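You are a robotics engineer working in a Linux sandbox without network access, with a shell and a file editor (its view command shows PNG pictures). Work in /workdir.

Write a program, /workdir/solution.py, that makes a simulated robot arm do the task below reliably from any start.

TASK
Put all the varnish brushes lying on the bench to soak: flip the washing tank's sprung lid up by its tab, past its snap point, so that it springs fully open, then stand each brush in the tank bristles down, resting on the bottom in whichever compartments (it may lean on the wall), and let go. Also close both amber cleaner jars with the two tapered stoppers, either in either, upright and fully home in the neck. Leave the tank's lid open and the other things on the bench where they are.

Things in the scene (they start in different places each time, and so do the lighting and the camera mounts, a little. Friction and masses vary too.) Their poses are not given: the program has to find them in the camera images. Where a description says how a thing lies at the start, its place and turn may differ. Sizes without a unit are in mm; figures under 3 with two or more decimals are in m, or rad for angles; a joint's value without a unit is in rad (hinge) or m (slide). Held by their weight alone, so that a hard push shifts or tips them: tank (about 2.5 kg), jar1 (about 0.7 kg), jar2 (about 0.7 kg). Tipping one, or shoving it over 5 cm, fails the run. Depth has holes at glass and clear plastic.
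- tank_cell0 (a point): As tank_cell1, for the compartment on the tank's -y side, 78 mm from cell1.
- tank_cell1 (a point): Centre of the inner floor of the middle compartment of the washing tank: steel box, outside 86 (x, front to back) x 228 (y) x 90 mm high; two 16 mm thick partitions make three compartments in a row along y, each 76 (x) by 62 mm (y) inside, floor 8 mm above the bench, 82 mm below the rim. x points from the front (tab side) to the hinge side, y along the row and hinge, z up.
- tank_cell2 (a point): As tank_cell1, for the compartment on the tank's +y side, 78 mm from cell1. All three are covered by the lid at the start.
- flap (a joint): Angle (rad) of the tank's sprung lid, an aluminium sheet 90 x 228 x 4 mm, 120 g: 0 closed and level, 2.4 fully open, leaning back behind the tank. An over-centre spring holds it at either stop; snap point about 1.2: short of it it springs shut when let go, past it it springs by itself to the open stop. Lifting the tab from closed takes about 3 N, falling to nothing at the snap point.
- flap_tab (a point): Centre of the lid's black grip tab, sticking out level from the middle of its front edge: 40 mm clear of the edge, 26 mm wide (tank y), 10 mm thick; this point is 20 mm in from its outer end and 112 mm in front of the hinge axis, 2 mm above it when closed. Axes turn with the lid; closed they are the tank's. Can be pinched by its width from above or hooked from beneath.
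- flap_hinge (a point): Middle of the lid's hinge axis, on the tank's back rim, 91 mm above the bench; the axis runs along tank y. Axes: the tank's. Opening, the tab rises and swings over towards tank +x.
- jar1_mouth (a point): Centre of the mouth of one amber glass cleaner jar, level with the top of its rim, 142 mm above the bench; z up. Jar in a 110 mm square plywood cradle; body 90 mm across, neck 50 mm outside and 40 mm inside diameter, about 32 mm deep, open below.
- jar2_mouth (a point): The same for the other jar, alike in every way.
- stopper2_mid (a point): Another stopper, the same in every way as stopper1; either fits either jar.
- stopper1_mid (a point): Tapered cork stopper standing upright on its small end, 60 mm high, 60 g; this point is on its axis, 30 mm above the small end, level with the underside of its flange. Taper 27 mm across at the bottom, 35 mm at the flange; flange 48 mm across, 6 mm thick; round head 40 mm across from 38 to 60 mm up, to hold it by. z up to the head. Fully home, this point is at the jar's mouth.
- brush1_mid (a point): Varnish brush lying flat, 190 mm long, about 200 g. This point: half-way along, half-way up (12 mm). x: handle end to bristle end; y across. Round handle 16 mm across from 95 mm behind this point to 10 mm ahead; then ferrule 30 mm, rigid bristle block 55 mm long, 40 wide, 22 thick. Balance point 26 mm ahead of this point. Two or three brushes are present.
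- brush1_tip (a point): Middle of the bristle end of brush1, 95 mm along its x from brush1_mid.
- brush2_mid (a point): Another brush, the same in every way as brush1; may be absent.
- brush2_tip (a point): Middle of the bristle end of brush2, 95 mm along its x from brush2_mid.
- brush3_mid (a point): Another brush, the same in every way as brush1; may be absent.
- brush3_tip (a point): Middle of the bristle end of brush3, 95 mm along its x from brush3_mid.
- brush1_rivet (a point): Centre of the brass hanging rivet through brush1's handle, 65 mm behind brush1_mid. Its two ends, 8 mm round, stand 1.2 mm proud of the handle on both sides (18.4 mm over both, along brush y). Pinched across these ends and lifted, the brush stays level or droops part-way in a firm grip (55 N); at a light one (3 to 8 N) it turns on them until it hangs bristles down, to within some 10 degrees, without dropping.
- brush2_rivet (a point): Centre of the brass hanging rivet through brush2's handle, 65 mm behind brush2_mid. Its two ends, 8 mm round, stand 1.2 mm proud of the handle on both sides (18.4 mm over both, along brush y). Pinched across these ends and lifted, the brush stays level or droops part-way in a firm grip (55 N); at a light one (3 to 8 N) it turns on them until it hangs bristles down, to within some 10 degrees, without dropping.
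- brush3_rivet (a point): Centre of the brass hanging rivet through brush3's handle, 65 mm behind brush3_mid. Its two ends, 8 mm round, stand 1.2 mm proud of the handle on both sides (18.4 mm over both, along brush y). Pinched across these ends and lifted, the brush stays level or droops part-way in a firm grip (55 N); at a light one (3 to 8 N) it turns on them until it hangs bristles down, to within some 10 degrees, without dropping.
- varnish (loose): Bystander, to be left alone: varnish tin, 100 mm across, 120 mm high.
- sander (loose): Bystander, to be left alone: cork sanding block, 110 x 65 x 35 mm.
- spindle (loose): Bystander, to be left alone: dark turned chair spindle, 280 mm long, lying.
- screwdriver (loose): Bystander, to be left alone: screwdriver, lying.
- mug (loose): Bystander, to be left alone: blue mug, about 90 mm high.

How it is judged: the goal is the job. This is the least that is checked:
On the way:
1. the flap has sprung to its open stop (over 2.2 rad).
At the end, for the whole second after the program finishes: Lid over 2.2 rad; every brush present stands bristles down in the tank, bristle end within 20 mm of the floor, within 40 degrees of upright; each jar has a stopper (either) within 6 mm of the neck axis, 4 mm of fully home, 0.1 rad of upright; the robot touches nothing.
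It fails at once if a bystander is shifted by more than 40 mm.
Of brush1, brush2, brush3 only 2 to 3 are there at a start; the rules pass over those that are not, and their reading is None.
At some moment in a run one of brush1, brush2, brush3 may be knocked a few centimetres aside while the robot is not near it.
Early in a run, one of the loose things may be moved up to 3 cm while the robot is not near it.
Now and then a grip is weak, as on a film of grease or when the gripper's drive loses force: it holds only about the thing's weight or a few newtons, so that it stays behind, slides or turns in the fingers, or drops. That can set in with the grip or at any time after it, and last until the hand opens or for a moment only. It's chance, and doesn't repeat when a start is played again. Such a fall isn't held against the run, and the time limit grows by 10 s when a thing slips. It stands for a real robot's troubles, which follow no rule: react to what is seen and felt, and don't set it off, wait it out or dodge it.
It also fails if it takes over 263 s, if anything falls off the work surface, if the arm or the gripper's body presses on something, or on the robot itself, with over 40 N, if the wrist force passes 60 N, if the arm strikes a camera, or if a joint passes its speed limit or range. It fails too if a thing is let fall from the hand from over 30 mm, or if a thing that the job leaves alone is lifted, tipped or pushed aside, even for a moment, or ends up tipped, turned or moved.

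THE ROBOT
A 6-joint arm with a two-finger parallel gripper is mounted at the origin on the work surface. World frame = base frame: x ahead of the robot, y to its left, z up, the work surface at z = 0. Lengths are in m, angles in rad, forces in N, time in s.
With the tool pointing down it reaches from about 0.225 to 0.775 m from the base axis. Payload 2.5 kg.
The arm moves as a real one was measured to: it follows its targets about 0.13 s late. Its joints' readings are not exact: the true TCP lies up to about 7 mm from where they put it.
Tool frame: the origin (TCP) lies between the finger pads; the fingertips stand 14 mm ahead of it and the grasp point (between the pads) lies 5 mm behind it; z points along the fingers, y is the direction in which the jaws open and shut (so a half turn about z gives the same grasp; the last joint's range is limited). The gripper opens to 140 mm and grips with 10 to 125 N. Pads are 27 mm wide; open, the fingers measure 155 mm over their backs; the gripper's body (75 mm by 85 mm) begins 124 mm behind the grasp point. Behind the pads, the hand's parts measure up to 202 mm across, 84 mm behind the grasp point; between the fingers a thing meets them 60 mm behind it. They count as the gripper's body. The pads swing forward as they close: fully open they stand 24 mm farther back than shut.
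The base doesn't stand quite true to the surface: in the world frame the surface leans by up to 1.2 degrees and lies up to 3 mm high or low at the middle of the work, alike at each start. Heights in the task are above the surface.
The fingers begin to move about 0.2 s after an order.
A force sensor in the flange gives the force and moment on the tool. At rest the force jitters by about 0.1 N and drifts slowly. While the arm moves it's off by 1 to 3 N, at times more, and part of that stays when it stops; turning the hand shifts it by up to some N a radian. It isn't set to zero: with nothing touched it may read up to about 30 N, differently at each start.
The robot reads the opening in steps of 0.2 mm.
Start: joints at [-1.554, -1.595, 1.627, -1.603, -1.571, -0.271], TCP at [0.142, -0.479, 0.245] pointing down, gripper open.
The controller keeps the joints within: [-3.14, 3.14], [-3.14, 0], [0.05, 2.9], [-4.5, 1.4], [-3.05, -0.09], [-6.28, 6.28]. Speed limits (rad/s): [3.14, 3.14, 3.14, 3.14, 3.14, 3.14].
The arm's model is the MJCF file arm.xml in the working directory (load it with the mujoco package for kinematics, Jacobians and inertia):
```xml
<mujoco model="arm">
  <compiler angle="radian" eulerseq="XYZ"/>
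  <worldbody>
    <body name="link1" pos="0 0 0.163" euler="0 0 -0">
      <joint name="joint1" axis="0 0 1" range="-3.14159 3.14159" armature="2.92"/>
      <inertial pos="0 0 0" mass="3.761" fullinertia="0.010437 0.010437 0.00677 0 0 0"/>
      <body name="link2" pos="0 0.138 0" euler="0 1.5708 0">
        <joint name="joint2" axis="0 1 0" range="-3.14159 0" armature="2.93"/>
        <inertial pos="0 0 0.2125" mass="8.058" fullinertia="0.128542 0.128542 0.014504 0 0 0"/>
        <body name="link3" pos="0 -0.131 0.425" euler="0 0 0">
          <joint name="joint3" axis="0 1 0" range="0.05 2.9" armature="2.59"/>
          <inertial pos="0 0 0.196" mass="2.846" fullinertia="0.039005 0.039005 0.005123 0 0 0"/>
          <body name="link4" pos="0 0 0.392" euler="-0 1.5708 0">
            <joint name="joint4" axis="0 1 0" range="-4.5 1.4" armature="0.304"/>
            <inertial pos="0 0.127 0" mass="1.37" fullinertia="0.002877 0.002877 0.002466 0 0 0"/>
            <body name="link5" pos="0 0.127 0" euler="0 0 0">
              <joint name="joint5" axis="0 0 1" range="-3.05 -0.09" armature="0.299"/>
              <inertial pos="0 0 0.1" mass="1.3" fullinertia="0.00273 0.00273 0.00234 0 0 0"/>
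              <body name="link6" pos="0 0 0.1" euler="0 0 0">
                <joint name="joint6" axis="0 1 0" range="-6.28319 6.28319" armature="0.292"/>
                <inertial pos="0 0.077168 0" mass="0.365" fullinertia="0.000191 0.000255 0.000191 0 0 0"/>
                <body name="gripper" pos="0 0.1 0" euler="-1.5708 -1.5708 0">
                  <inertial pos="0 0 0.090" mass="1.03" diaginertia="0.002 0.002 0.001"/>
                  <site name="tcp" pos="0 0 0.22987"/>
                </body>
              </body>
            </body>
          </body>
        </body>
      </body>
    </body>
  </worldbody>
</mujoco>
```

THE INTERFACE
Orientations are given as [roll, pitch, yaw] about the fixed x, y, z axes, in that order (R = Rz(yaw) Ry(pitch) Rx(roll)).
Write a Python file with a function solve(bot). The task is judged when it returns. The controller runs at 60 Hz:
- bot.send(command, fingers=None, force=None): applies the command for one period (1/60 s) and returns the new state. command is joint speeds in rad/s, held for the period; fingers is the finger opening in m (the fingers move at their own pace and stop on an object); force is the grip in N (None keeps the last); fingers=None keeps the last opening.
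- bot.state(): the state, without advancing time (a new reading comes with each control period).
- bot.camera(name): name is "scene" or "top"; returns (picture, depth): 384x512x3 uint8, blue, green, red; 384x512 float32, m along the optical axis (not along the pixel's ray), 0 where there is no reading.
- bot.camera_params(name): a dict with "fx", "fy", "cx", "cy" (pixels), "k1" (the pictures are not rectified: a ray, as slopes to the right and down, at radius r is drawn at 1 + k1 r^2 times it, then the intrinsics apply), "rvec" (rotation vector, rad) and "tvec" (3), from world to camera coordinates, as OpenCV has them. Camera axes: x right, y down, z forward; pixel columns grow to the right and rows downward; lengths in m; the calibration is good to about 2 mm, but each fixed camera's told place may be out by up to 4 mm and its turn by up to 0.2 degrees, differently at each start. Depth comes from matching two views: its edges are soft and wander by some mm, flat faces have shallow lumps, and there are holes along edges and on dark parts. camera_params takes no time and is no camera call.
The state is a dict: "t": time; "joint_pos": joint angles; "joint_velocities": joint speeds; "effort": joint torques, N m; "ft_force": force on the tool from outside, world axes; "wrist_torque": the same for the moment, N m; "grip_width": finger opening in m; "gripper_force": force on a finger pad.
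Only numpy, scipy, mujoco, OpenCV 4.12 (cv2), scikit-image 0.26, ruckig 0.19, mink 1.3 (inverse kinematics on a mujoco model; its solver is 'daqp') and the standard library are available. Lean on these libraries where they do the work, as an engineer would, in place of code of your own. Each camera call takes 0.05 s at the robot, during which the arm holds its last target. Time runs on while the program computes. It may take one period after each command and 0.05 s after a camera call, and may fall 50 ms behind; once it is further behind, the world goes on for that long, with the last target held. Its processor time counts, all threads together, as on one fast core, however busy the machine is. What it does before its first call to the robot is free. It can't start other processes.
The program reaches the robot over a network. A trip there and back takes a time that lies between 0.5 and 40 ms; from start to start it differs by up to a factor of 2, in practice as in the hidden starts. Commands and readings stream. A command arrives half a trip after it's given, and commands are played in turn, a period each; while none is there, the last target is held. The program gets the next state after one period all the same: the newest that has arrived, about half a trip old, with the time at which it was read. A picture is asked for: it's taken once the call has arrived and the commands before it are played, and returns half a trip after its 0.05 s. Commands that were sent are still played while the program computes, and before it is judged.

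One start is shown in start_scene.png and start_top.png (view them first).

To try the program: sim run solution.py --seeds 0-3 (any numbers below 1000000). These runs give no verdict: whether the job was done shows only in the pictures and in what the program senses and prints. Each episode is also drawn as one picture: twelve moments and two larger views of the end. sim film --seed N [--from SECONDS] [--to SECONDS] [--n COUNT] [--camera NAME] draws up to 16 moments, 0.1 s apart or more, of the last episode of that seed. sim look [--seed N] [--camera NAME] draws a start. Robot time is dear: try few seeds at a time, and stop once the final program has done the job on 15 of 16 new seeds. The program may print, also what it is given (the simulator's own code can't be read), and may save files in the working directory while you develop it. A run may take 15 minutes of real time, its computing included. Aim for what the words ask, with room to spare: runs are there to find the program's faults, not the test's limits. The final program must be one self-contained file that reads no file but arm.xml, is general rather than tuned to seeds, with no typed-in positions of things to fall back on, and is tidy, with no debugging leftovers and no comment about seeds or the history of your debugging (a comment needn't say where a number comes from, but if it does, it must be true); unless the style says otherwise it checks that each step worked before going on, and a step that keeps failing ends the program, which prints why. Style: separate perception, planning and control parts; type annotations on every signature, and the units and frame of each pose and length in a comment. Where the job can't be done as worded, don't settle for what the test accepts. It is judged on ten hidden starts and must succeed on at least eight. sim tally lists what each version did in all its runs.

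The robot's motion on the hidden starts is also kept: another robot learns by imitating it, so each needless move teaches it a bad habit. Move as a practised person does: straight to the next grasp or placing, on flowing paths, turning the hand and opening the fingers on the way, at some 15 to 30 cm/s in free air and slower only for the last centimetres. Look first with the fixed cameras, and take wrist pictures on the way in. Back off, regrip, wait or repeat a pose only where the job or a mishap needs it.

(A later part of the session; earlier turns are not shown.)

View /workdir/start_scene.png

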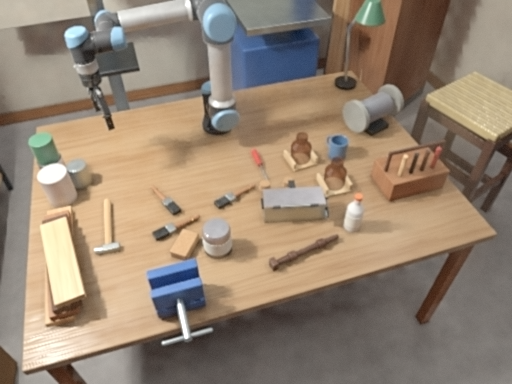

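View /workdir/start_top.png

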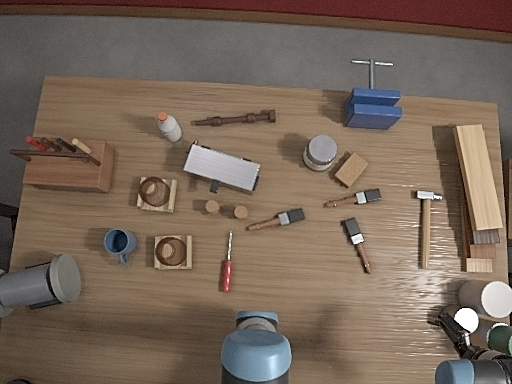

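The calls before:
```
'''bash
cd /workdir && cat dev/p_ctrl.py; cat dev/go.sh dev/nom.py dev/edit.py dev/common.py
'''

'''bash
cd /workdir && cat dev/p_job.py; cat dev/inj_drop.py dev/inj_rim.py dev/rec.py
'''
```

```text

# ======================================================================================
# Control: follows paths, works the fingers, feels forces
# ======================================================================================

PERIOD = 1 / 60
ACCELERATION = 0.9  # along a path, m/s^2
JERK = 8.0  # m/s^3
JOINT_SPEED = 2.4  # rad/s
CREEP = 0.018  # m/s
TOUCH = 2.5  # N
SENSOR_LEVER = 0.37  # from the point that the wrist moment is taken about to a held stopper's tip, m

# Measured once for this robot, by touching the bench and by setting a stopper down in view of the camera.
JOINT_OFFSETS = np.array([0.0017, 0.0055, 0.0028, 0.0017, -0.0109, 0.0])  # true angle less reading, rad
BENCH_ORIGIN = np.array([0.0, 0.0, -0.0027])  # the bench frame's origin in the world frame, m


class Arm:
    """The arm and gripper. Takes and gives hand poses in the bench frame."""

    def __init__(self, bot: Any, model: mujoco.MjModel) -> None:
        self._bot = bot
        self._target = mink.Configuration(model)
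        self._measured = mink.Configuration(model)
        self._task = mink.FrameTask("tcp", "site", position_cost=1.0, orientation_cost=0.3)
        self._limits = [mink.ConfigurationLimit(model, min_distance_from_limits=0.02),
                        mink.VelocityLimit(model, {model.joint(k).name: JOINT_SPEED for k in range(model.njnt)})]
        self._level = Rotation.from_rotvec([BENCH_LEAN[1], -BENCH_LEAN[0], 0]).as_matrix()  # bench to world
        self.state = bot.state()
        self._target.update(self.state["joint_pos"] + JOINT_OFFSETS)
        self._measured.update(self._target.q)
        axes = self._level.T @ self._measured.data.site_xmat[0].reshape(3, 3)
        self.pose = hand_pose(self.tcp, bearing(axes[:, 0]))  # the last one ordered
        self.speed = 0.0  # along the last path, m/s
        self.opening = float(self.state["grip_width"])  # the last one ordered, m
        self._grip = LIGHT_GRIP
        self._wrenches = deque([self._wrench()], maxlen=12)
        self._zero = self._wrenches[0]

    @property
    def tcp(self) -> Array:
        """Where the TCP is now; m, bench frame."""
        return (self._measured.data.site_xpos[0] - BENCH_ORIGIN) @ self._level

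    @property
    def wrist(self) -> Array:
        """Where the last wrist joint is now; m, bench frame."""
        return (self._measured.data.body("link6").xpos - BENCH_ORIGIN) @ self._level

    @property
    def joints(self) -> Array:
        """The joint angles last ordered, rad."""
        return self._target.q

    @property
    def width(self) -> float:
        """The gap between the pads now, m."""
        return float(self.state["grip_width"])

    def _wrench(self) -> Array:
        """The raw force (N) and moment (N m), world axes."""
        return np.concatenate([self.state["ft_force"], self.state["wrist_torque"]])

    def tare(self) -> None:
        """Count forces from their mean over the last fifth of a second."""
        self._zero = np.mean(self._wrenches, axis=0)

    def wrench(self, periods: int = 2) -> Array:
        """Force (N) and moment (N m) on the hand since `tare`, world axes, as a mean over `periods`."""
        return np.mean(list(self._wrenches)[-periods:], axis=0) - self._zero

    def fingers(self, opening: float, grip: float | None = None) -> None:
        """Order an `opening` (m) and a `grip` (N); they go out with the next step."""
        self.opening = opening
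        self._grip = self._grip if grip is None else grip

    def step(self, pose: Array) -> None:
        """Order hand pose `pose` for one control period."""
        axes = mink.SO3.from_matrix(self._level @ hand_axes(pose))
        self._task.set_target(mink.SE3.from_rotation_and_translation(axes, BENCH_ORIGIN + self._level @ pose[:3]))
        speeds = mink.solve_ik(self._target, [self._task], PERIOD, "daqp", damping=1e-6, limits=self._limits)
        self._target.integrate_inplace(speeds, PERIOD)
        self.pose = pose
        self.state = self._bot.send(speeds, self.opening, self._grip)
        self._measured.update(self.state["joint_pos"] + JOINT_OFFSETS)
        self._wrenches.append(self._wrench())

    def wait(self, seconds: float, until: Callable[[], bool] = lambda: False) -> bool:
        """Hold still for `seconds`, or less if `until` comes true; tell whether it did."""
        self.speed = 0.0
        for _ in range(round(seconds / PERIOD)):
            self.step(self.pose)
            if until():
                return True
        return False

    def _travel(self, path: Path, end_speed: float) -> Iterator[ruckig.InputParameter]:
        """Step along `path`, to end at `end_speed` (m/s); yields the motion's settings after each period."""
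        generator, motion, now = ruckig.Ruckig(1, PERIOD), ruckig.InputParameter(1), ruckig.OutputParameter(1)
        motion.current_velocity, motion.max_acceleration, motion.max_jerk = [self.speed], [ACCELERATION], [JERK]
        motion.target_position = [path.length + (1.0 if end_speed else 0.0)]
        result = ruckig.Result.Working
        while result == ruckig.Result.Working and motion.current_position[0] < path.length:
            motion.max_velocity = [path.speed_limit(motion.current_position[0])]
            result = generator.update(motion, now)
            now.pass_to_input(motion)
            self.speed = max(now.new_velocity[0], 0.0)
            self.step(path.pose_at(now.new_position[0]))
            yield motion

    def follow(self, waypoints: Sequence[Waypoint], until: Callable[[], bool] = lambda: False,
               end_speed: float = 0.0) -> bool:
        """Go through `waypoints`, to end at `end_speed` (m/s), or brake once `until` is true; tell whether it was."""
        braking = False
        for motion in self._travel(Path(self.pose, waypoints), end_speed):
            if not braking and until():
                braking, motion.control_interface = True, ruckig.ControlInterface.Velocity
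        return braking

    def move_guarded(self, waypoint: Waypoint, force: float) -> bool:
        """Go straight to `waypoint`, but stop dead on an upward push of `force` (N); tell whether one came."""
        self.tare()
        for _ in self._travel(Path(self.pose, [waypoint]), 0.0):
            if self.wrench(1)[2] > force:
                self._stop_dead(0.002)
                return True
        return False

    def _stop_dead(self, back: float) -> None:
        """Drop the lead that the orders have over the arm, and go `back` m up."""
        self.step(hand_pose(self.tcp + [0, 0, back], *self.pose[3:]))
        self.speed = 0.0

    def feel_down(self, lowest: float, creep_from: float, speed: float, until: Callable[[], bool],
                  give_way: bool = False) -> bool:
        """Lower the hand until it is pushed up, and tell whether that came before TCP height `lowest` (m) and `until`.

        It goes at `speed` (m/s), slowing to a creep by TCP height `creep_from` (m). With `give_way` it
        yields to pushes from the side on what it holds.
        """
        self.tare()
        while self.pose[2] > lowest and not until():
            limit = min(speed, np.sqrt(CREEP ** 2 + 0.6 * max(self.pose[2] - creep_from, 0.0)))
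            self.speed = min(limit, self.speed + 0.5 * ACCELERATION * PERIOD)
            moment = self.wrench()[3:]
            push = np.array([-moment[1], moment[0]]) / SENSOR_LEVER  # N; far less noisy than the force reading
            size = np.linalg.norm(push) + 1e-9
            give = push / size * min(0.012 * max(size - 0.25, 0.0), 0.02) * give_way
            self.step(shifted(self.pose, np.array([*give, -self.speed]) * PERIOD))
            if self.wrench()[2] > TOUCH + 20 * self.speed:
                self._stop_dead(0.0)
                return True
        self._stop_dead(0.0)
        return False

    def pinch(self, grip: float) -> float:
        """Close the fingers with `grip` N and wait for them to stop; gives the gap between the pads, m."""
        self.fingers(0.0, grip)
        self.wait(0.9, lambda: self.state["gripper_force"] > 0.7 * grip or self.width < 0.002)
        self.wait(2 * PERIOD)
        return self.width

    def release(self, opening: float) -> None:
        """Open the fingers to `opening` m and wait until they are well on their way."""
        held = self.width
        self.fingers(opening)
        self.wait(0.6, lambda: self.width > min(held + 0.003, opening - 0.001))
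cd /workdir; cat dev/p_head.py dev/p_perc.py dev/p_path.py dev/p_plan.py dev/p_ctrl.py dev/p_job.py > dev/perc.py; cat dev/perc.py dev/rec.py $2 > dev/try.py; sim run dev/try.py --seeds $1 >/tmp/o.txt; python dev/ren.py r | grep -v 'printed:' | sed 's/(forces smoothed.*limit)//'
from common import *
import perc as S,sys,time,mujoco
np.set_printoptions(suppress=True,linewidth=200,precision=3)
T=[];model=mujoco.MjModel.from_xml_path('arm.xml');N=[];FL=[];G=[]
for sd in range(100):
    d=load(sd);pic=d['top'][0];cam=S.Camera(d['top_p'],pic[1]);v=S.View(cam,*pic);q=d['state']['joint_pos'];p,r=fk(q);v.hide(p-.33*r[:,2],p,.14)
    S.DBG.clear();tk=S.find_closed_tank(v);J=S.find_jars(v);B=S.find_flat_brushes(v);St=S.find_upright_stoppers(v);N.append(len(B));bad=[]
    FL+=[(sd,*x[1:6]) for x in S.DBG if x[0]=='flat']
    if tk is None or len(J)!=2 or len(St)!=2 or len(B) not in(2,3): bad.append(('count',tk is not None,len(J),len(St),len(B)))
    if tk is not None and len(J)==2:
        ey=S.Eyes(None);ey._tops=np.where(v.valid[...,None],v.points,0)
        obs=np.vstack([ey.tops()]+[j+S.circle(r,h) for j in J for h,r in S.JAR_PROFILE[1:]])
        g=S.clearance(S.lid_arc(tk,0)[0],.05,obs[np.abs(tk.to_local(obs)[:,:2]-[-.02,0]).__gt__([.08,.125]).any(1)])
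        if g<.01: bad.append(('tab',g))
        obs=np.vstack([obs,S.open_lid_points(tk)])
        P=S.Planner(model,q,S.hand_pose(p,-1.28),obs)
        for b in B:
            pl=P.pinch_rivet(b,tk);G.append(pl.grasp.gap if pl else 0)
            if pl is None or pl.grasp.gap<.006 or pl.grasp.pose[4] or pl.grasp.opening<.04: bad.append(('brush',b.tip[:2],pl and (round(pl.grasp.gap,3),pl.grasp.pose[4],pl.grasp.opening),pl is None and P.move_brush(b) is not None))
            if np.hypot(*b.at(.16)[:2])>.74: bad.append(('far',np.hypot(*b.at(.16)[:2])))
        obs=np.vstack([obs]+[tk.to_bench(S.circle(.01,.2,8)+[0,y,0]) for y in S.CELLS]);P=S.Planner(model,q,S.hand_pose(p,0),obs)
        for s in St:
            for j in J:
                pl=P.take_stopper(s,j+[0,0,.112])
                if pl is None or pl.grasp.gap<.01: bad.append(('stopper',pl and pl.grasp.gap))
        far=max(np.hypot(*tk.to_bench([0,.078,0])[:2]),*np.hypot(*np.array(J)[:,:2].T))
        if far>.73: bad.append(('far',far))
    if bad:
        print(sd,bad);im=cv2.resize(pic[0],None,fx=1.7,fy=1.7,interpolation=cv2.INTER_CUBIC)
        for t in B+St:
            a,b=((cam.project(t.at(np.array([t.length,0])))+.5)*1.7).astype(int);cv2.arrowedLine(im,a,b,(0,255,0),1,cv2.LINE_AA)
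        im=im[170:510,160:740].copy();cv2.putText(im,str(sd),(5,20),0,.7,(0,255,255),2);T.append(im)
print(np.bincount(N),np.sort(G)[:15]);FL=np.array(FL)
ok=(FL[:,1]>68)&(FL[:,1]<100)&(FL[:,2]>28)&(FL[:,2]<50)&(FL[:,3]>1.25)&(FL[:,4]>.35)&(FL[:,5]<20)
print(FL[ok].min(0),FL[ok].max(0));print(FL[~ok&(FL[:,3]>1.4)&(FL[:,4]>.3)])
T=T[:18];T+=[T[0]*0]*(-len(T)%3)
cv2.imwrite('/tmp/b.png',np.vstack([np.hstack(T[i:i+3]) for i in range(0,len(T),3)]))
def edit(fn,*pairs):
    s=open(fn).read()
    for p in pairs:
        if len(p)==2:
            assert p[0] in s,(fn,p[0]);s=s.replace(p[0],p[1])
        else:
            a=s.index(p[0]);b=s.index(p[1],a);s=s[:a]+p[2]+s[b:]
    open(fn,'w').write(s)
import pickle,cv2,numpy as np
def load(s): return pickle.load(open(f'/workdir/data/s{s:03d}.pkl','rb'))
class Cam:
    def __init__(s,p):
        s.p=p; s.K=np.array([[p['fx'],0,p['cx']],[0,p['fy'],p['cy']],[0,0,1]]); s.d=np.array([p['k1'],0,0,0.])
        s.R=cv2.Rodrigues(np.array(p['rvec']))[0]; s.t=np.array(p['tvec']); s.c=-s.R.T@s.t
        u,v=np.meshgrid(np.arange(512.),np.arange(384.))
        n=cv2.undistortPointsIter(np.stack([u,v],-1).reshape(-1,1,2),s.K,s.d,None,None,(3,30,1e-9)).reshape(384,512,2)
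        s.rays=np.dstack([n,np.ones((384,512))])@s.R
    def pts(s,z): return s.c+s.rays*z[...,None]
    def proj(s,P):
        q=P@s.R.T+s.t; x=q[...,:2]/q[...,2:]; x=x*(1+s.p['k1']*(x**2).sum(-1,keepdims=True))
        return x*[s.p['fx'],s.p['fy']]+[s.p['cx'],s.p['cy']]
def plane(P,z):
    m=(z>0)&(P[...,0]>.15)&(P[...,0]<.85)&(abs(P[...,1])<.55)&(abs(P[...,2])<.03)
    Q=P[m];A=np.c_[Q[:,:2],np.ones(len(Q))];k=np.ones(len(Q),bool)
    for t in(.01,.006,.004,.004,.004):
        c=np.linalg.lstsq(A[k],Q[k,2],rcond=None)[0];r=Q[:,2]-A@c;k=abs(r)<t
    return c,r[k].std()
import mujoco
_m=mujoco.MjModel.from_xml_path('/workdir/arm.xml');_d=mujoco.MjData(_m)
def fk(q):
    _d.qpos[:]=q;mujoco.mj_kinematics(_m,_d);return _d.site_xpos[0].copy(),_d.site_xmat[0].reshape(3,3).copy()
def plot(t,panels,fn,W=1600,H=220):
    out=[];cols=[(0,0,220),(0,150,0),(220,0,0),(0,140,200),(160,0,160),(0,0,0)];t=np.array(t)
    for name,Y in panels:
        Y=np.array(Y,float).reshape(len(t),-1);im=np.full((H,W,3),255,np.uint8);lo,hi=np.nanmin(Y),np.nanmax(Y)+1e-9
        X=60+(t-t[0])/(t[-1]-t[0])*(W-70)
        st=[s for s in(.1,.2,.5,1,2,5,10) if (t[-1]-t[0])/s<32][0]
        for g in np.arange(np.ceil(t[0]/st)*st,t[-1],st):
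            x=int(np.interp(g,t,X));cv2.line(im,(x,0),(x,H),(225,)*3);cv2.putText(im,f'{g:.4g}',(x,H-3),0,.35,(0,0,0))
        for g in np.linspace(lo,hi,5):
            y=int(H-15-(g-lo)/(hi-lo)*(H-30));cv2.line(im,(60,y),(W,y),(225,)*3);cv2.putText(im,f'{g:.4g}',(0,y),0,.38,(0,0,0))
        for k in range(Y.shape[1]): cv2.polylines(im,[np.c_[X,H-15-(np.nan_to_num(Y[:,k],nan=lo)-lo)/(hi-lo)*(H-30)].astype(np.int32)],False,cols[k%6],1,cv2.LINE_AA)
        cv2.putText(im,name,(70,12),0,.5,(0,0,0));out.append(im)
    cv2.imwrite(fn,np.vstack(out))
```

```text

# ======================================================================================
# The job: look, plan, act, check
# ======================================================================================

TRIES = 5  # at one step
SEATED_TIP = JAR_MOUTH - STOPPER_SEAT  # height of a seated stopper's tip, m


class Mishap(Exception):
    """A step went wrong in a way that another try can mend; the hand is empty."""

    def __init__(self, what: str, look_again: bool = True) -> None:
        super().__init__(what)
        self.look_again = look_again


def merged(seen: list[Thing], hidden: list[Thing], count: int) -> list[Thing]:
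    """The things `seen`, made up to `count` with those of the `hidden` that are least likely to be the same ones."""
    def apart(old: Thing) -> float:
        return min((float(np.linalg.norm(old.tip - new.tip)) for new in seen), default=1.0)

    hidden = sorted((old for old in hidden if apart(old) > 0.02), key=apart, reverse=True)
    return seen + hidden[:max(count - len(seen), 0)]


class Job:
    """What is known of the bench (all in m, bench frame), and the steps that change it."""

    def __init__(self, model: mujoco.MjModel, eyes: Eyes, arm: Arm) -> None:
        self.model, self.eyes, self.arm = model, eyes, arm
        view = eyes.from_above(arm.wrist, arm.tcp, arm.width)
        self.tank = find_closed_tank(view)
        self.jars = find_jars(view)
        if self.tank is None or len(self.jars) != 2:
            raise JobFailed("the closed tank and two jars are not to be seen")
        eyes.align(self.tank)
        self.brushes = find_flat_brushes(view)  # those that are not yet in the tank
        self.stoppers = find_upright_stoppers(view)  # those that are not yet in a jar
        self.brush_count = int(np.clip(len(self.brushes), 2, 3))
        self.lid_open = False
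        self.cell_used = [False] * len(CELLS)
        self.jar_closed = [False] * len(self.jars)
        self.stoppers_first = False  # they may be in the way of a brush
        self.misjudged: list[Thing] = []  # things that looked ready and did not feel so

    @property
    def brushes_left(self) -> int:
        return self.brush_count - sum(self.cell_used)

    @property
    def jars_left(self) -> int:
        return self.jar_closed.count(False)

    def say(self, text: str) -> None:
        print(f"{self.arm.state['t']:5.1f} s: {text}")

    # ---------------------------------------------------------------- knowing

    def look(self) -> View:
        """Look from above, and bring up to date whatever the arm does not hide."""
        view = self.eyes.from_above(self.arm.wrist, self.arm.tcp, self.arm.width)
        self._update_jars(view)
        flat = [brush for brush in find_flat_brushes(view) if view.shows(brush.outline())
                and np.any(np.abs(self.tank.to_local(brush.at(0.04))[:2]) > LID_HALF)]
        self._update_tank(view, len(flat))
        if any(all(np.linalg.norm(new.tip - old.tip) > 0.01 for old in self.brushes) for new in flat):
            self.say("DBG a brush has moved")
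            self.stoppers = []  # a brush that has moved may have pushed them
        self._update_brushes(view, flat)
        self._update_stoppers(view)
        return view

    def _update_jars(self, view: View) -> None:
        for seen in find_jars(view):
            k = int(np.argmin(np.linalg.norm(np.array(self.jars) - seen, axis=1)))
            if not self.jar_closed[k] and view.shows(seen + circle(0.05, 0.06)) and not jar_is_closed(view, seen):
                if np.linalg.norm(seen - self.jars[k]) > 0.001: self.say(f"DBG jar moved {((seen - self.jars[k]) * 1e3).round(1)}")
                self.jars[k] = seen
        for k, jar in enumerate(self.jars):
            if view.shows(jar + circle(0.02, SEATED_TIP + STOPPER_LENGTH)):
                self.jar_closed[k] = jar_is_closed(view, jar)

    def _update_tank(self, view: View, on_bench: int) -> None:
        """`on_bench` is how many brushes `view` shows lying about."""
        if not view.shows(self.tank.to_bench(patch((-0.05, 0.1), (-0.11, 0.11), 0.11))):
            return
        standing = cells_in_use(view, self.tank)
        if not any(self.cell_used + standing):
            tank = find_closed_tank(view) or follow_open_tank(view, self.tank)
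            if np.linalg.norm(tank.pos - self.tank.pos) > 0.004:
                self.say(f"DBG tank moved {((tank.pos - self.tank.pos) * 1e3).round(1)} {tank.yaw - self.tank.yaw:.3f}")
                self.tank = tank
        self.lid_open = lid_is_open(view, self.tank)
        if standing != self.cell_used or not self.lid_open: self.say(f"DBG cells {standing} lid {self.lid_open}")
        if on_bench > self.brushes_left:
            self.cell_used = standing
            self.brush_count = min(max(self.brush_count, on_bench + sum(standing)), len(CELLS))
        else:
            self.cell_used = [felt or seen for felt, seen in zip(self.cell_used, standing)]

    def _was_misjudged(self, thing: Thing) -> bool:
        return any(old.length == thing.length and np.linalg.norm(old.tip - thing.tip) < 0.015 for old in self.misjudged)

    def _update_brushes(self, view: View, flat: list[Thing]) -> None:
        hidden = [old for old in self.brushes
                  if not view.shows(old.outline()) and not (old.ready and brush_has_moved(view, old))]
        self.brushes = merged(flat, hidden, self.brushes_left)
        while len(self.brushes) < self.brushes_left:
            stray = find_stray_brush(view, self.eyes.fresh(view, self.brushes))
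            if stray is None or not view.shows(stray.outline()):
                break
            self.say(f"DBG stray {stray}")
            self.brushes.append(stray)
        self.brushes = [replace(brush, ready=False) if self._was_misjudged(brush) else brush for brush in self.brushes]

    def _update_stoppers(self, view: View) -> None:
        seen = [Thing(stopper.at(STOPPER_LENGTH), -DOWN, STOPPER_LENGTH, ready=False)
                if self._was_misjudged(stopper) else stopper for stopper in find_upright_stoppers(view)]
        seen = [stopper for stopper in seen if view.shows(stopper.outline())]
        hidden = [old for old in self.stoppers if not view.shows(old.outline())]
        if len(seen + hidden) < self.jars_left:
            seen += [stopper for stopper in find_lying_stoppers(view, self.eyes.fresh(view, self.brushes + seen))
                     if view.shows(stopper.outline())
                     and np.linalg.norm(self.jars - stopper.at(STOPPER_SEAT), axis=1).min() > 0.075]
        for s in seen:  # DBG
            if all(np.linalg.norm(s.tip - o.tip) > 0.004 for o in self.stoppers): self.say(f"DBG new stopper {s}")
        self.stoppers = merged(seen, hidden, self.jars_left)

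    def obstacles(self) -> Array:
        """Tops of things (m, bench frame): as seen, plus the glass and what has been put up out of sight."""
        points = [self.eyes.tops()]
        for jar, closed in zip(self.jars, self.jar_closed):
            points += [jar + circle(radius, height) for height, radius in JAR_PROFILE[1:]]
            if closed:
                points.append(jar + circle(0.02, SEATED_TIP + STOPPER_LENGTH))
        if self.lid_open:
            points.append(open_lid_points(self.tank)[::3])
        points += [self.tank.to_bench(circle(0.01, TANK_FLOOR + BRUSH_LENGTH, 8) + [0, y, 0]) for y in CELLS[self.cell_used]]
        return np.vstack(points)

    def planner(self) -> Planner:
        return Planner(self.model, self.arm.joints, self.arm.pose, self.obstacles())

    def all_accounted_for(self) -> bool:
        """Whether the places of all the things needed next are known."""
        if self.next_step() == self.soak_brush:
            return len(self.brushes) >= self.brushes_left
        return len(self.stoppers) >= self.jars_left

    def survey(self) -> None:
        """After a mishap, move the arm out of the top camera's way until the things needed next are found at rest."""
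        arm = self.arm
        self.stoppers = []
        for turn in (-0.55, -0.6, 2.3):
            aside = look_out(arm.pose, turn)
            arm.follow(transit(arm.pose, aside, arm.opening, self.obstacles(), 0.0))
            self.look()
            if self.all_accounted_for():
                break
        for _ in range(10):
            rolling = [stopper for stopper in self.stoppers if not stopper.ready]
            if not rolling:
                break
            arm.wait(0.3)
            self.look()
            if all(any(np.linalg.norm(old.tip - new.tip) < 0.002 for new in self.stoppers) for old in rolling):
                break

    # ---------------------------------------------------------------- moves shared by the steps

    def come_in(self, pose: Array, opening: float, short: float) -> None:
        """Go to `short` m above hand pose `pose`, still moving, and set the fingers to `opening` m on the way."""
        arm, start = self.arm, self.arm.pose
        above = shifted(pose, [0, 0, short])
        if np.linalg.norm((pose - start) * [1, 1, 0, 0.1, 0.1, 0.1]) < 0.01:
            path = []
        else:
            path = transit(start, pose, max(opening, arm.opening), self.obstacles(), short + 0.02)
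            path.append(Waypoint(shifted(above, [0, 0, 0.002]), blend=0.0))

        def set_fingers() -> bool:
            if np.linalg.norm((arm.pose - start)[:2]) > 0.03 or np.linalg.norm((arm.pose - pose)[:2]) < 0.05:
                arm.fingers(opening)
            return False

        arm.follow(path + [Waypoint(above, 0.055 if path else 0.15)], set_fingers, 0.055 if path else 0.0)
        if abs(arm.width - opening) > 0.003:
            arm.wait(0.6, lambda: abs(arm.width - opening) < 0.003)

    def go_down(self, pose: Array) -> None:
        """The last centimetres to hand pose `pose`."""
        arm = self.arm
        aside = (pose - arm.pose)[:2]
        if np.linalg.norm(aside) > 0.004:
            arm.wait(PERIOD)
            arm.follow([Waypoint(shifted(arm.pose, [*aside, 0.0]), 0.15)])
        if arm.move_guarded(Waypoint(pose, 0.06), 7.0):
            raise Mishap("the fingers met something on the way down")

    def close_on(self, grasp: Grasp) -> None:
        """Go the last centimetres to `grasp` and close the fingers, looking round meanwhile; check what they hold."""
        arm, thing = self.arm, grasp.thing
        self.go_down(grasp.pose)
        arm.fingers(0.0, grasp.grip)
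        arm.wait(2 * PERIOD)
        self.look()
        self.brushes = [brush for brush in self.brushes if np.linalg.norm(brush.tip - thing.tip) > 0.015]
        self.stoppers = [stopper for stopper in self.stoppers if np.linalg.norm(stopper.tip - thing.tip) > 0.015]
        width = arm.pinch(grasp.grip)
        self.say(f"DBG pinch {width:.4f} want {grasp.width} gap {grasp.gap:.3f} tilt {grasp.pose[4]:.2f} open {grasp.opening}")
        if abs(width - grasp.width) > (0.001 if grasp.hangs else 0.004):
            if thing.ready and 0.65 < width / grasp.width < 1:
                self.misjudged.append(thing)
            arm.release(grasp.opening)
            raise Mishap(f"the fingers closed to {width * 1e3:.1f} mm, not {grasp.width * 1e3:.1f}")

    def dropped(self, grasp: Grasp) -> bool:
        return self.arm.width < 0.6 * grasp.width

    def carry(self, grasp: Grasp, hold: Hold, goal: Array, last: Sequence[Waypoint] = (), end_speed: float = 0.0,
              until: Callable[[], bool] = lambda: False) -> bool:
        """Carry what is held to hand pose `goal` and on through `last`; tell whether `until` stopped that."""
        arm = self.arm
        obstacles = self.obstacles()
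        path = transit(arm.pose, goal, arm.width, obstacles[~grasp.thing.covers(obstacles)], 0.015, hold)
        path[0] = replace(path[0], speed=0.2)
        if grasp.hangs:
            path[0] = replace(path[0], pose=shifted(path[0].pose, [0, 0, max(
                grasp.pose[2] + BRUSH_RIVET + 0.04 - path[0].pose[2], 0.0)]))
        heights = []  # of the TCP until the watch ends, m

        def watch() -> bool:
            heights.append(arm.tcp[2])
            return self.dropped(grasp) or until()

        stopped = arm.follow([*path, Waypoint(goal, blend=0.0), *last], watch, end_speed)
        if self.dropped(grasp):
            arm.release(grasp.opening)
            stayed = grasp.hangs and max(heights) < grasp.pose[2] + 0.035
            if stayed:
                self.brushes.append(grasp.thing)
            raise Mishap("it stayed behind" if stayed else "it slipped out of the fingers", look_again=not stayed)
        return stopped

    def lay_aside(self, plan: Plan) -> None:
        """Lay what is held down on the open bench, for a better grasp."""
        arm, grasp, end = self.arm, plan.grasp, plan.lay_down
        self.carry(grasp, grasp.hold, shifted(end, [0, 0, 0.02]))
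        arm.feel_down(max(end[2] - 0.016, lowest_tcp(end, grasp.opening)), end[2] + 0.006, 0.04, lambda: self.dropped(grasp))
        arm.release(grasp.opening)
        self.survey()

    # ---------------------------------------------------------------- the steps

    def open_lid(self) -> None:
        """Pinch the tab and swing the lid past its snap point."""
        arm = self.arm
        self.come_in(lid_arc(self.tank, arm.pose[3])[0], 0.05, 0.032)
        tank = follow_closed_tank(self.eyes.from_front(), self.tank)
        if np.linalg.norm(tank.pos - self.tank.pos) > 0.003:
            self.say(f"DBG tank shift {((tank.pos - self.tank.pos) * 1e3).round(1)} {tank.yaw - self.tank.yaw:.3f}")
            self.tank = tank
        arc = lid_arc(self.tank, arm.pose[3])
        self.go_down(arc[0])
        if abs(arm.pinch(LIGHT_GRIP) - 0.026) > 0.004:
            arm.release(0.05)
            raise Mishap("the fingers missed the tab")
        slipped = arm.follow([Waypoint(pose, 0.16, 0.006) for pose in arc[1:]], lambda: arm.width < 0.02)
        arm.release(0.045)
        self.lid_open = not slipped or not lid_is_shut(self.eyes.from_front(), self.tank)
        if not self.lid_open:
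            raise Mishap("the tab slipped out of the fingers", look_again=False)

    def soak_brush(self) -> None:
        """Stand one brush in the empty compartment that is furthest from the brushes."""
        arm = self.arm
        view = self.look()
        if not self.brushes_left:
            return
        cell = self.cell_used.index(False)
        brushes = sorted(self.brushes, key=lambda brush: (-round(brush.at(0.1)[2] / 0.03), not view.shows(brush.outline()),
                                                          np.linalg.norm(brush.at(BRUSH_RIVET) - arm.tcp)))
        planner = self.planner()
        plan = (next(filter(None, (planner.pinch_rivet(brush, self.tank) for brush in brushes)), None)
                or next(filter(None, (planner.move_brush(brush) for brush in brushes)), None))
        if not brushes:
            raise Mishap("a brush is not to be seen")
        if plan is None:
            self.stoppers_first = True
            raise Mishap("there is no room to take a brush", look_again=not self.jars_left)

        self.come_in(plan.grasp.pose, plan.grasp.opening, 0.035)
        front = self.eyes.from_front()
        if lid_is_shut(front, self.tank):
            self.lid_open = False
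            raise Mishap("the lid is shut", look_again=False)
        if plan.grasp.thing.ready and brush_has_moved(front, plan.grasp.thing):
            self.brushes = [brush for brush in self.brushes if brush is not plan.grasp.thing]
            raise Mishap("the brush has moved")
        self.close_on(plan.grasp)
        if plan.lay_down is not None:
            self.lay_aside(plan)
        else:
            self.stand_in_tank(plan, cell)

    def stand_in_tank(self, plan: Plan, cell: int) -> None:
        """Carry the held brush over compartment `cell`, make it plumb, lower it to the floor and let go."""
        arm, grasp, hold = self.arm, plan.grasp, plan.grasp.hold

        def over(height: float) -> Array:
            """The hand pose that has the tip at `height` m over the compartment, as plumb as a modest tilt makes it."""
            slope = hold.angle - np.clip(hold.angle, -0.35, 0.35)
            return hold.pose(self.tank.to_bench([0, CELLS[cell], height]), plan.yaw, slope)

        if self.carry(grasp, hold, over(RIM_HEIGHT + 0.025), until=lambda: arm.width < grasp.width - 0.001):
            self.say("the brush slid off its rivet")
            self.carry(grasp, replace(hold, reach=BRUSH_LENGTH), over(RIM_HEIGHT + 0.045))
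        for attempt in range(TRIES):
            arm.wait(3 * PERIOD)
            pivot = Place(arm.tcp + hand_axes(arm.pose) @ hold.point, plan.yaw)
            angle = hang_angle(self.eyes.from_front(), pivot) or 0.0
            self.say(f"DBG angle {angle:.3f} hold {hold.angle:.2f}")
            # The grip is springy, so the brush follows a tilt of the hand only in part.
            hold = replace(hold, angle=1.1 * angle - arm.pose[4])
            entry = over(RIM_HEIGHT)
            entry[2] = max(arm.pose[2] - 0.018, entry[2] + 0.006)
            arm.follow([Waypoint(entry, 0.14)], end_speed=0.07)
            floor = over(TANK_FLOOR)[2]
            touched = arm.feel_down(floor - 0.022, floor + 0.004, 0.11, lambda: self.dropped(grasp))
            self.say(f"DBG floor {touched} {(arm.tcp[2] - floor) * 1e3:.1f} w {arm.width:.4f}")
            if self.dropped(grasp):
                arm.release(0.04)
                raise Mishap("it slipped out of the fingers")
            if arm.tcp[2] < floor + 0.05:
                arm.release(0.04)
                self.cell_used[cell] = True
                return
            self.say("the brush met the rim")
            arm.follow([Waypoint(shifted(arm.pose, [0, 0, 0.03]))])
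            if attempt % 2:
                self.carry(grasp, hold, shifted(look_out(arm.pose, -0.7), [0, 0, 0.05]))
                self.look()
                cell = self.cell_used.index(False)
                self.carry(grasp, hold, over(RIM_HEIGHT + 0.035))
        raise JobFailed("a brush does not go into the tank")

    def close_jar(self) -> None:
        """Put one stopper in one jar."""
        arm = self.arm
        self.look()
        jars = [jar for jar, closed in zip(self.jars, self.jar_closed) if not closed]
        if not jars:
            return
        if not self.stoppers:
            raise Mishap("a stopper is not to be seen")
        planner, pairs = self.planner(), next_stopper(self.stoppers, jars, arm.tcp)
        for method, (stopper, jar) in product((planner.take_stopper, planner.turn_stopper), pairs):
            plan = method(stopper, jar - SEATED_TIP * DOWN)
            if plan:
                break
        else:
            raise Mishap("there is no room to take a stopper")
        k = next(k for k, other in enumerate(self.jars) if other is jar)
        self.come_in(plan.grasp.pose, plan.grasp.opening, 0.025 if stopper.ready else 0.045)
        self.close_on(plan.grasp)
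        if plan.lay_down is not None:
            self.lay_aside(plan)
        else:
            self.seat_in_jar(plan, k)

    def seat_in_jar(self, plan: Plan, k: int) -> None:
        """Carry the held stopper over jar `k`, let the neck guide it home and let go."""
        arm, grasp = self.arm, plan.grasp
        home = grasp.hold.pose(self.jars[k] - SEATED_TIP * DOWN, plan.yaw)
        above = shifted(home, [0, 0, STOPPER_SEAT + 0.012])
        self.carry(grasp, grasp.hold, shifted(above, [0, 0, 0.008]), [Waypoint(above, 0.04)], 0.04)
        # Should it land on the rim, try a ring of spots, each within the neck's play of the middle one.
        ring = [0.008 * heading(plan.yaw + np.radians(degrees)) for degrees in (0, 180, 120, 60, 300, 240)]
        for offset in [*ring, None]:
            touched = arm.feel_down(home[2] - 0.01, home[2] + 0.003, 0.04, lambda: self.dropped(grasp), give_way=True)
            self.say(f"DBG home {touched} {(arm.tcp[2] - home[2]) * 1e3:.1f} w {arm.width:.4f} gave {((arm.pose - above)[:2] * 1e3).round(1)}")
            if self.dropped(grasp):
                arm.release(0.06)
                raise Mishap("it slipped out of the fingers")
            if arm.tcp[2] < home[2] + 0.021:
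                arm.release(0.06)
                self.jar_closed[k] = True
                return
            if offset is None:
                raise JobFailed("a stopper does not go into its jar")
            self.say("the stopper met the rim")
            lifted = shifted(arm.pose, [0, 0, 0.006])
            arm.follow([Waypoint(lifted, 0.05, 0.003), Waypoint(shifted(above, offset + [0, 0, lifted[2] - above[2]]), 0.05)])
            arm.wait(0.25)

    def withdraw(self) -> None:
        """Lift the hand clear and take a last look."""
        self.arm.follow([Waypoint(shifted(self.arm.pose, [0, 0, 0.07]))])
        self.look()

    def next_step(self) -> Callable[[], None] | None:
        if not self.lid_open:
            return self.open_lid
        if self.brushes_left > 0 and not (self.stoppers_first and self.jars_left):
            return self.soak_brush
        return self.close_jar if self.jars_left else None

    def run(self) -> None:
        """Do steps until nothing is left; give up when `TRIES` of them in a row bring no progress."""
        fruitless, best = 0, 0
        while step := self.next_step():
            try:
                step()
                if not self.next_step():
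                    self.withdraw()
                trouble = "laying things aside does not help"
            except Mishap as mishap:
                trouble = str(mishap)
                self.say(trouble)
                if mishap.look_again:
                    self.survey()
            progress = self.lid_open + sum(self.cell_used) + sum(self.jar_closed)
            fruitless, best = (0, progress) if progress > best else (fruitless + 1, best)
            if fruitless >= TRIES:
                raise JobFailed(trouble)
        self.say(f"done: lid open, {self.brush_count} brushes in the tank, both jars closed")


def solve(bot: Any) -> None:
    """Do the whole job with `bot`, or print why it was given up."""
    model = mujoco.MjModel.from_xml_path("arm.xml")
    try:
        Job(model, Eyes(bot), Arm(bot, model)).run()
    except JobFailed as failure:
        print(f"Gave up: {failure}")

_send=_Rec.send
def _s(s,c,f=None,F=None):
    if not hasattr(s,'todo'):
        rng=np.random.default_rng(int(abs(s.b.camera_params('top')['tvec'][0])*1e8));s.todo={'b':rng.integers(85,165),'s':rng.integers(50,125)};s.n=0;s.open=0
    st=s.b.state();w=st['grip_width']
    s.n=s.n+1 if f==0 and st['gripper_force']>5 else 0
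    k='b' if w<.02 else 's' if w>.035 else None
    if k in s.todo and s.n>=s.todo[k]: del s.todo[k];s.open=8;s.w=w+.004;print('INJECT drop',k,round(st['t'],1))
    if s.open: s.open-=1;f=s.w
    return _send(s,c,f,F)
_Rec.send=_s

_seat=Job.seat_in_jar
def _st(self,plan,k):
    a=np.random.default_rng(int(self.jars[k][0]*1e7)).uniform(0,6.28);e=.011*heading(a);print('INJECT jar error',heading(a).round(2));self.jars[k]=self.jars[k]+e
    _seat(self,plan,k);self.jars[k]=self.jars[k]-e
Job.seat_in_jar=_st
_ha=hang_angle;_n=[0]
def hang_angle(v,p):
    _n[0]+=1;a=_ha(v,p);return a+.26 if _n[0]==1 else a

import pickle,traceback
_solve=solve
class _Rec:
    def __init__(s,b): s.b=b;s.log=[];s.pics=[]
    def send(s,c,f=None,F=None):
        r=s.b.send(c,f,F);s.log.append((r,f));return r
    def state(s): return s.b.state()
    def camera_params(s,n): return s.b.camera_params(n)
    def camera(s,n):
        r=s.b.camera(n);s.pics.append((n,s.b.state(),r));return r
def solve(bot):
    r=_Rec(bot);k='%08d'%(abs(bot.camera_params('top')['tvec'][0])*1e8);P={n:bot.camera_params(n) for n in('top','scene')}
    print('KEY',k)
    try: _solve(r)
    finally: pickle.dump(dict(log=r.log,pics=r.pics,P=P),open(f'/workdir/data/r{k}.pkl','wb'))
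```

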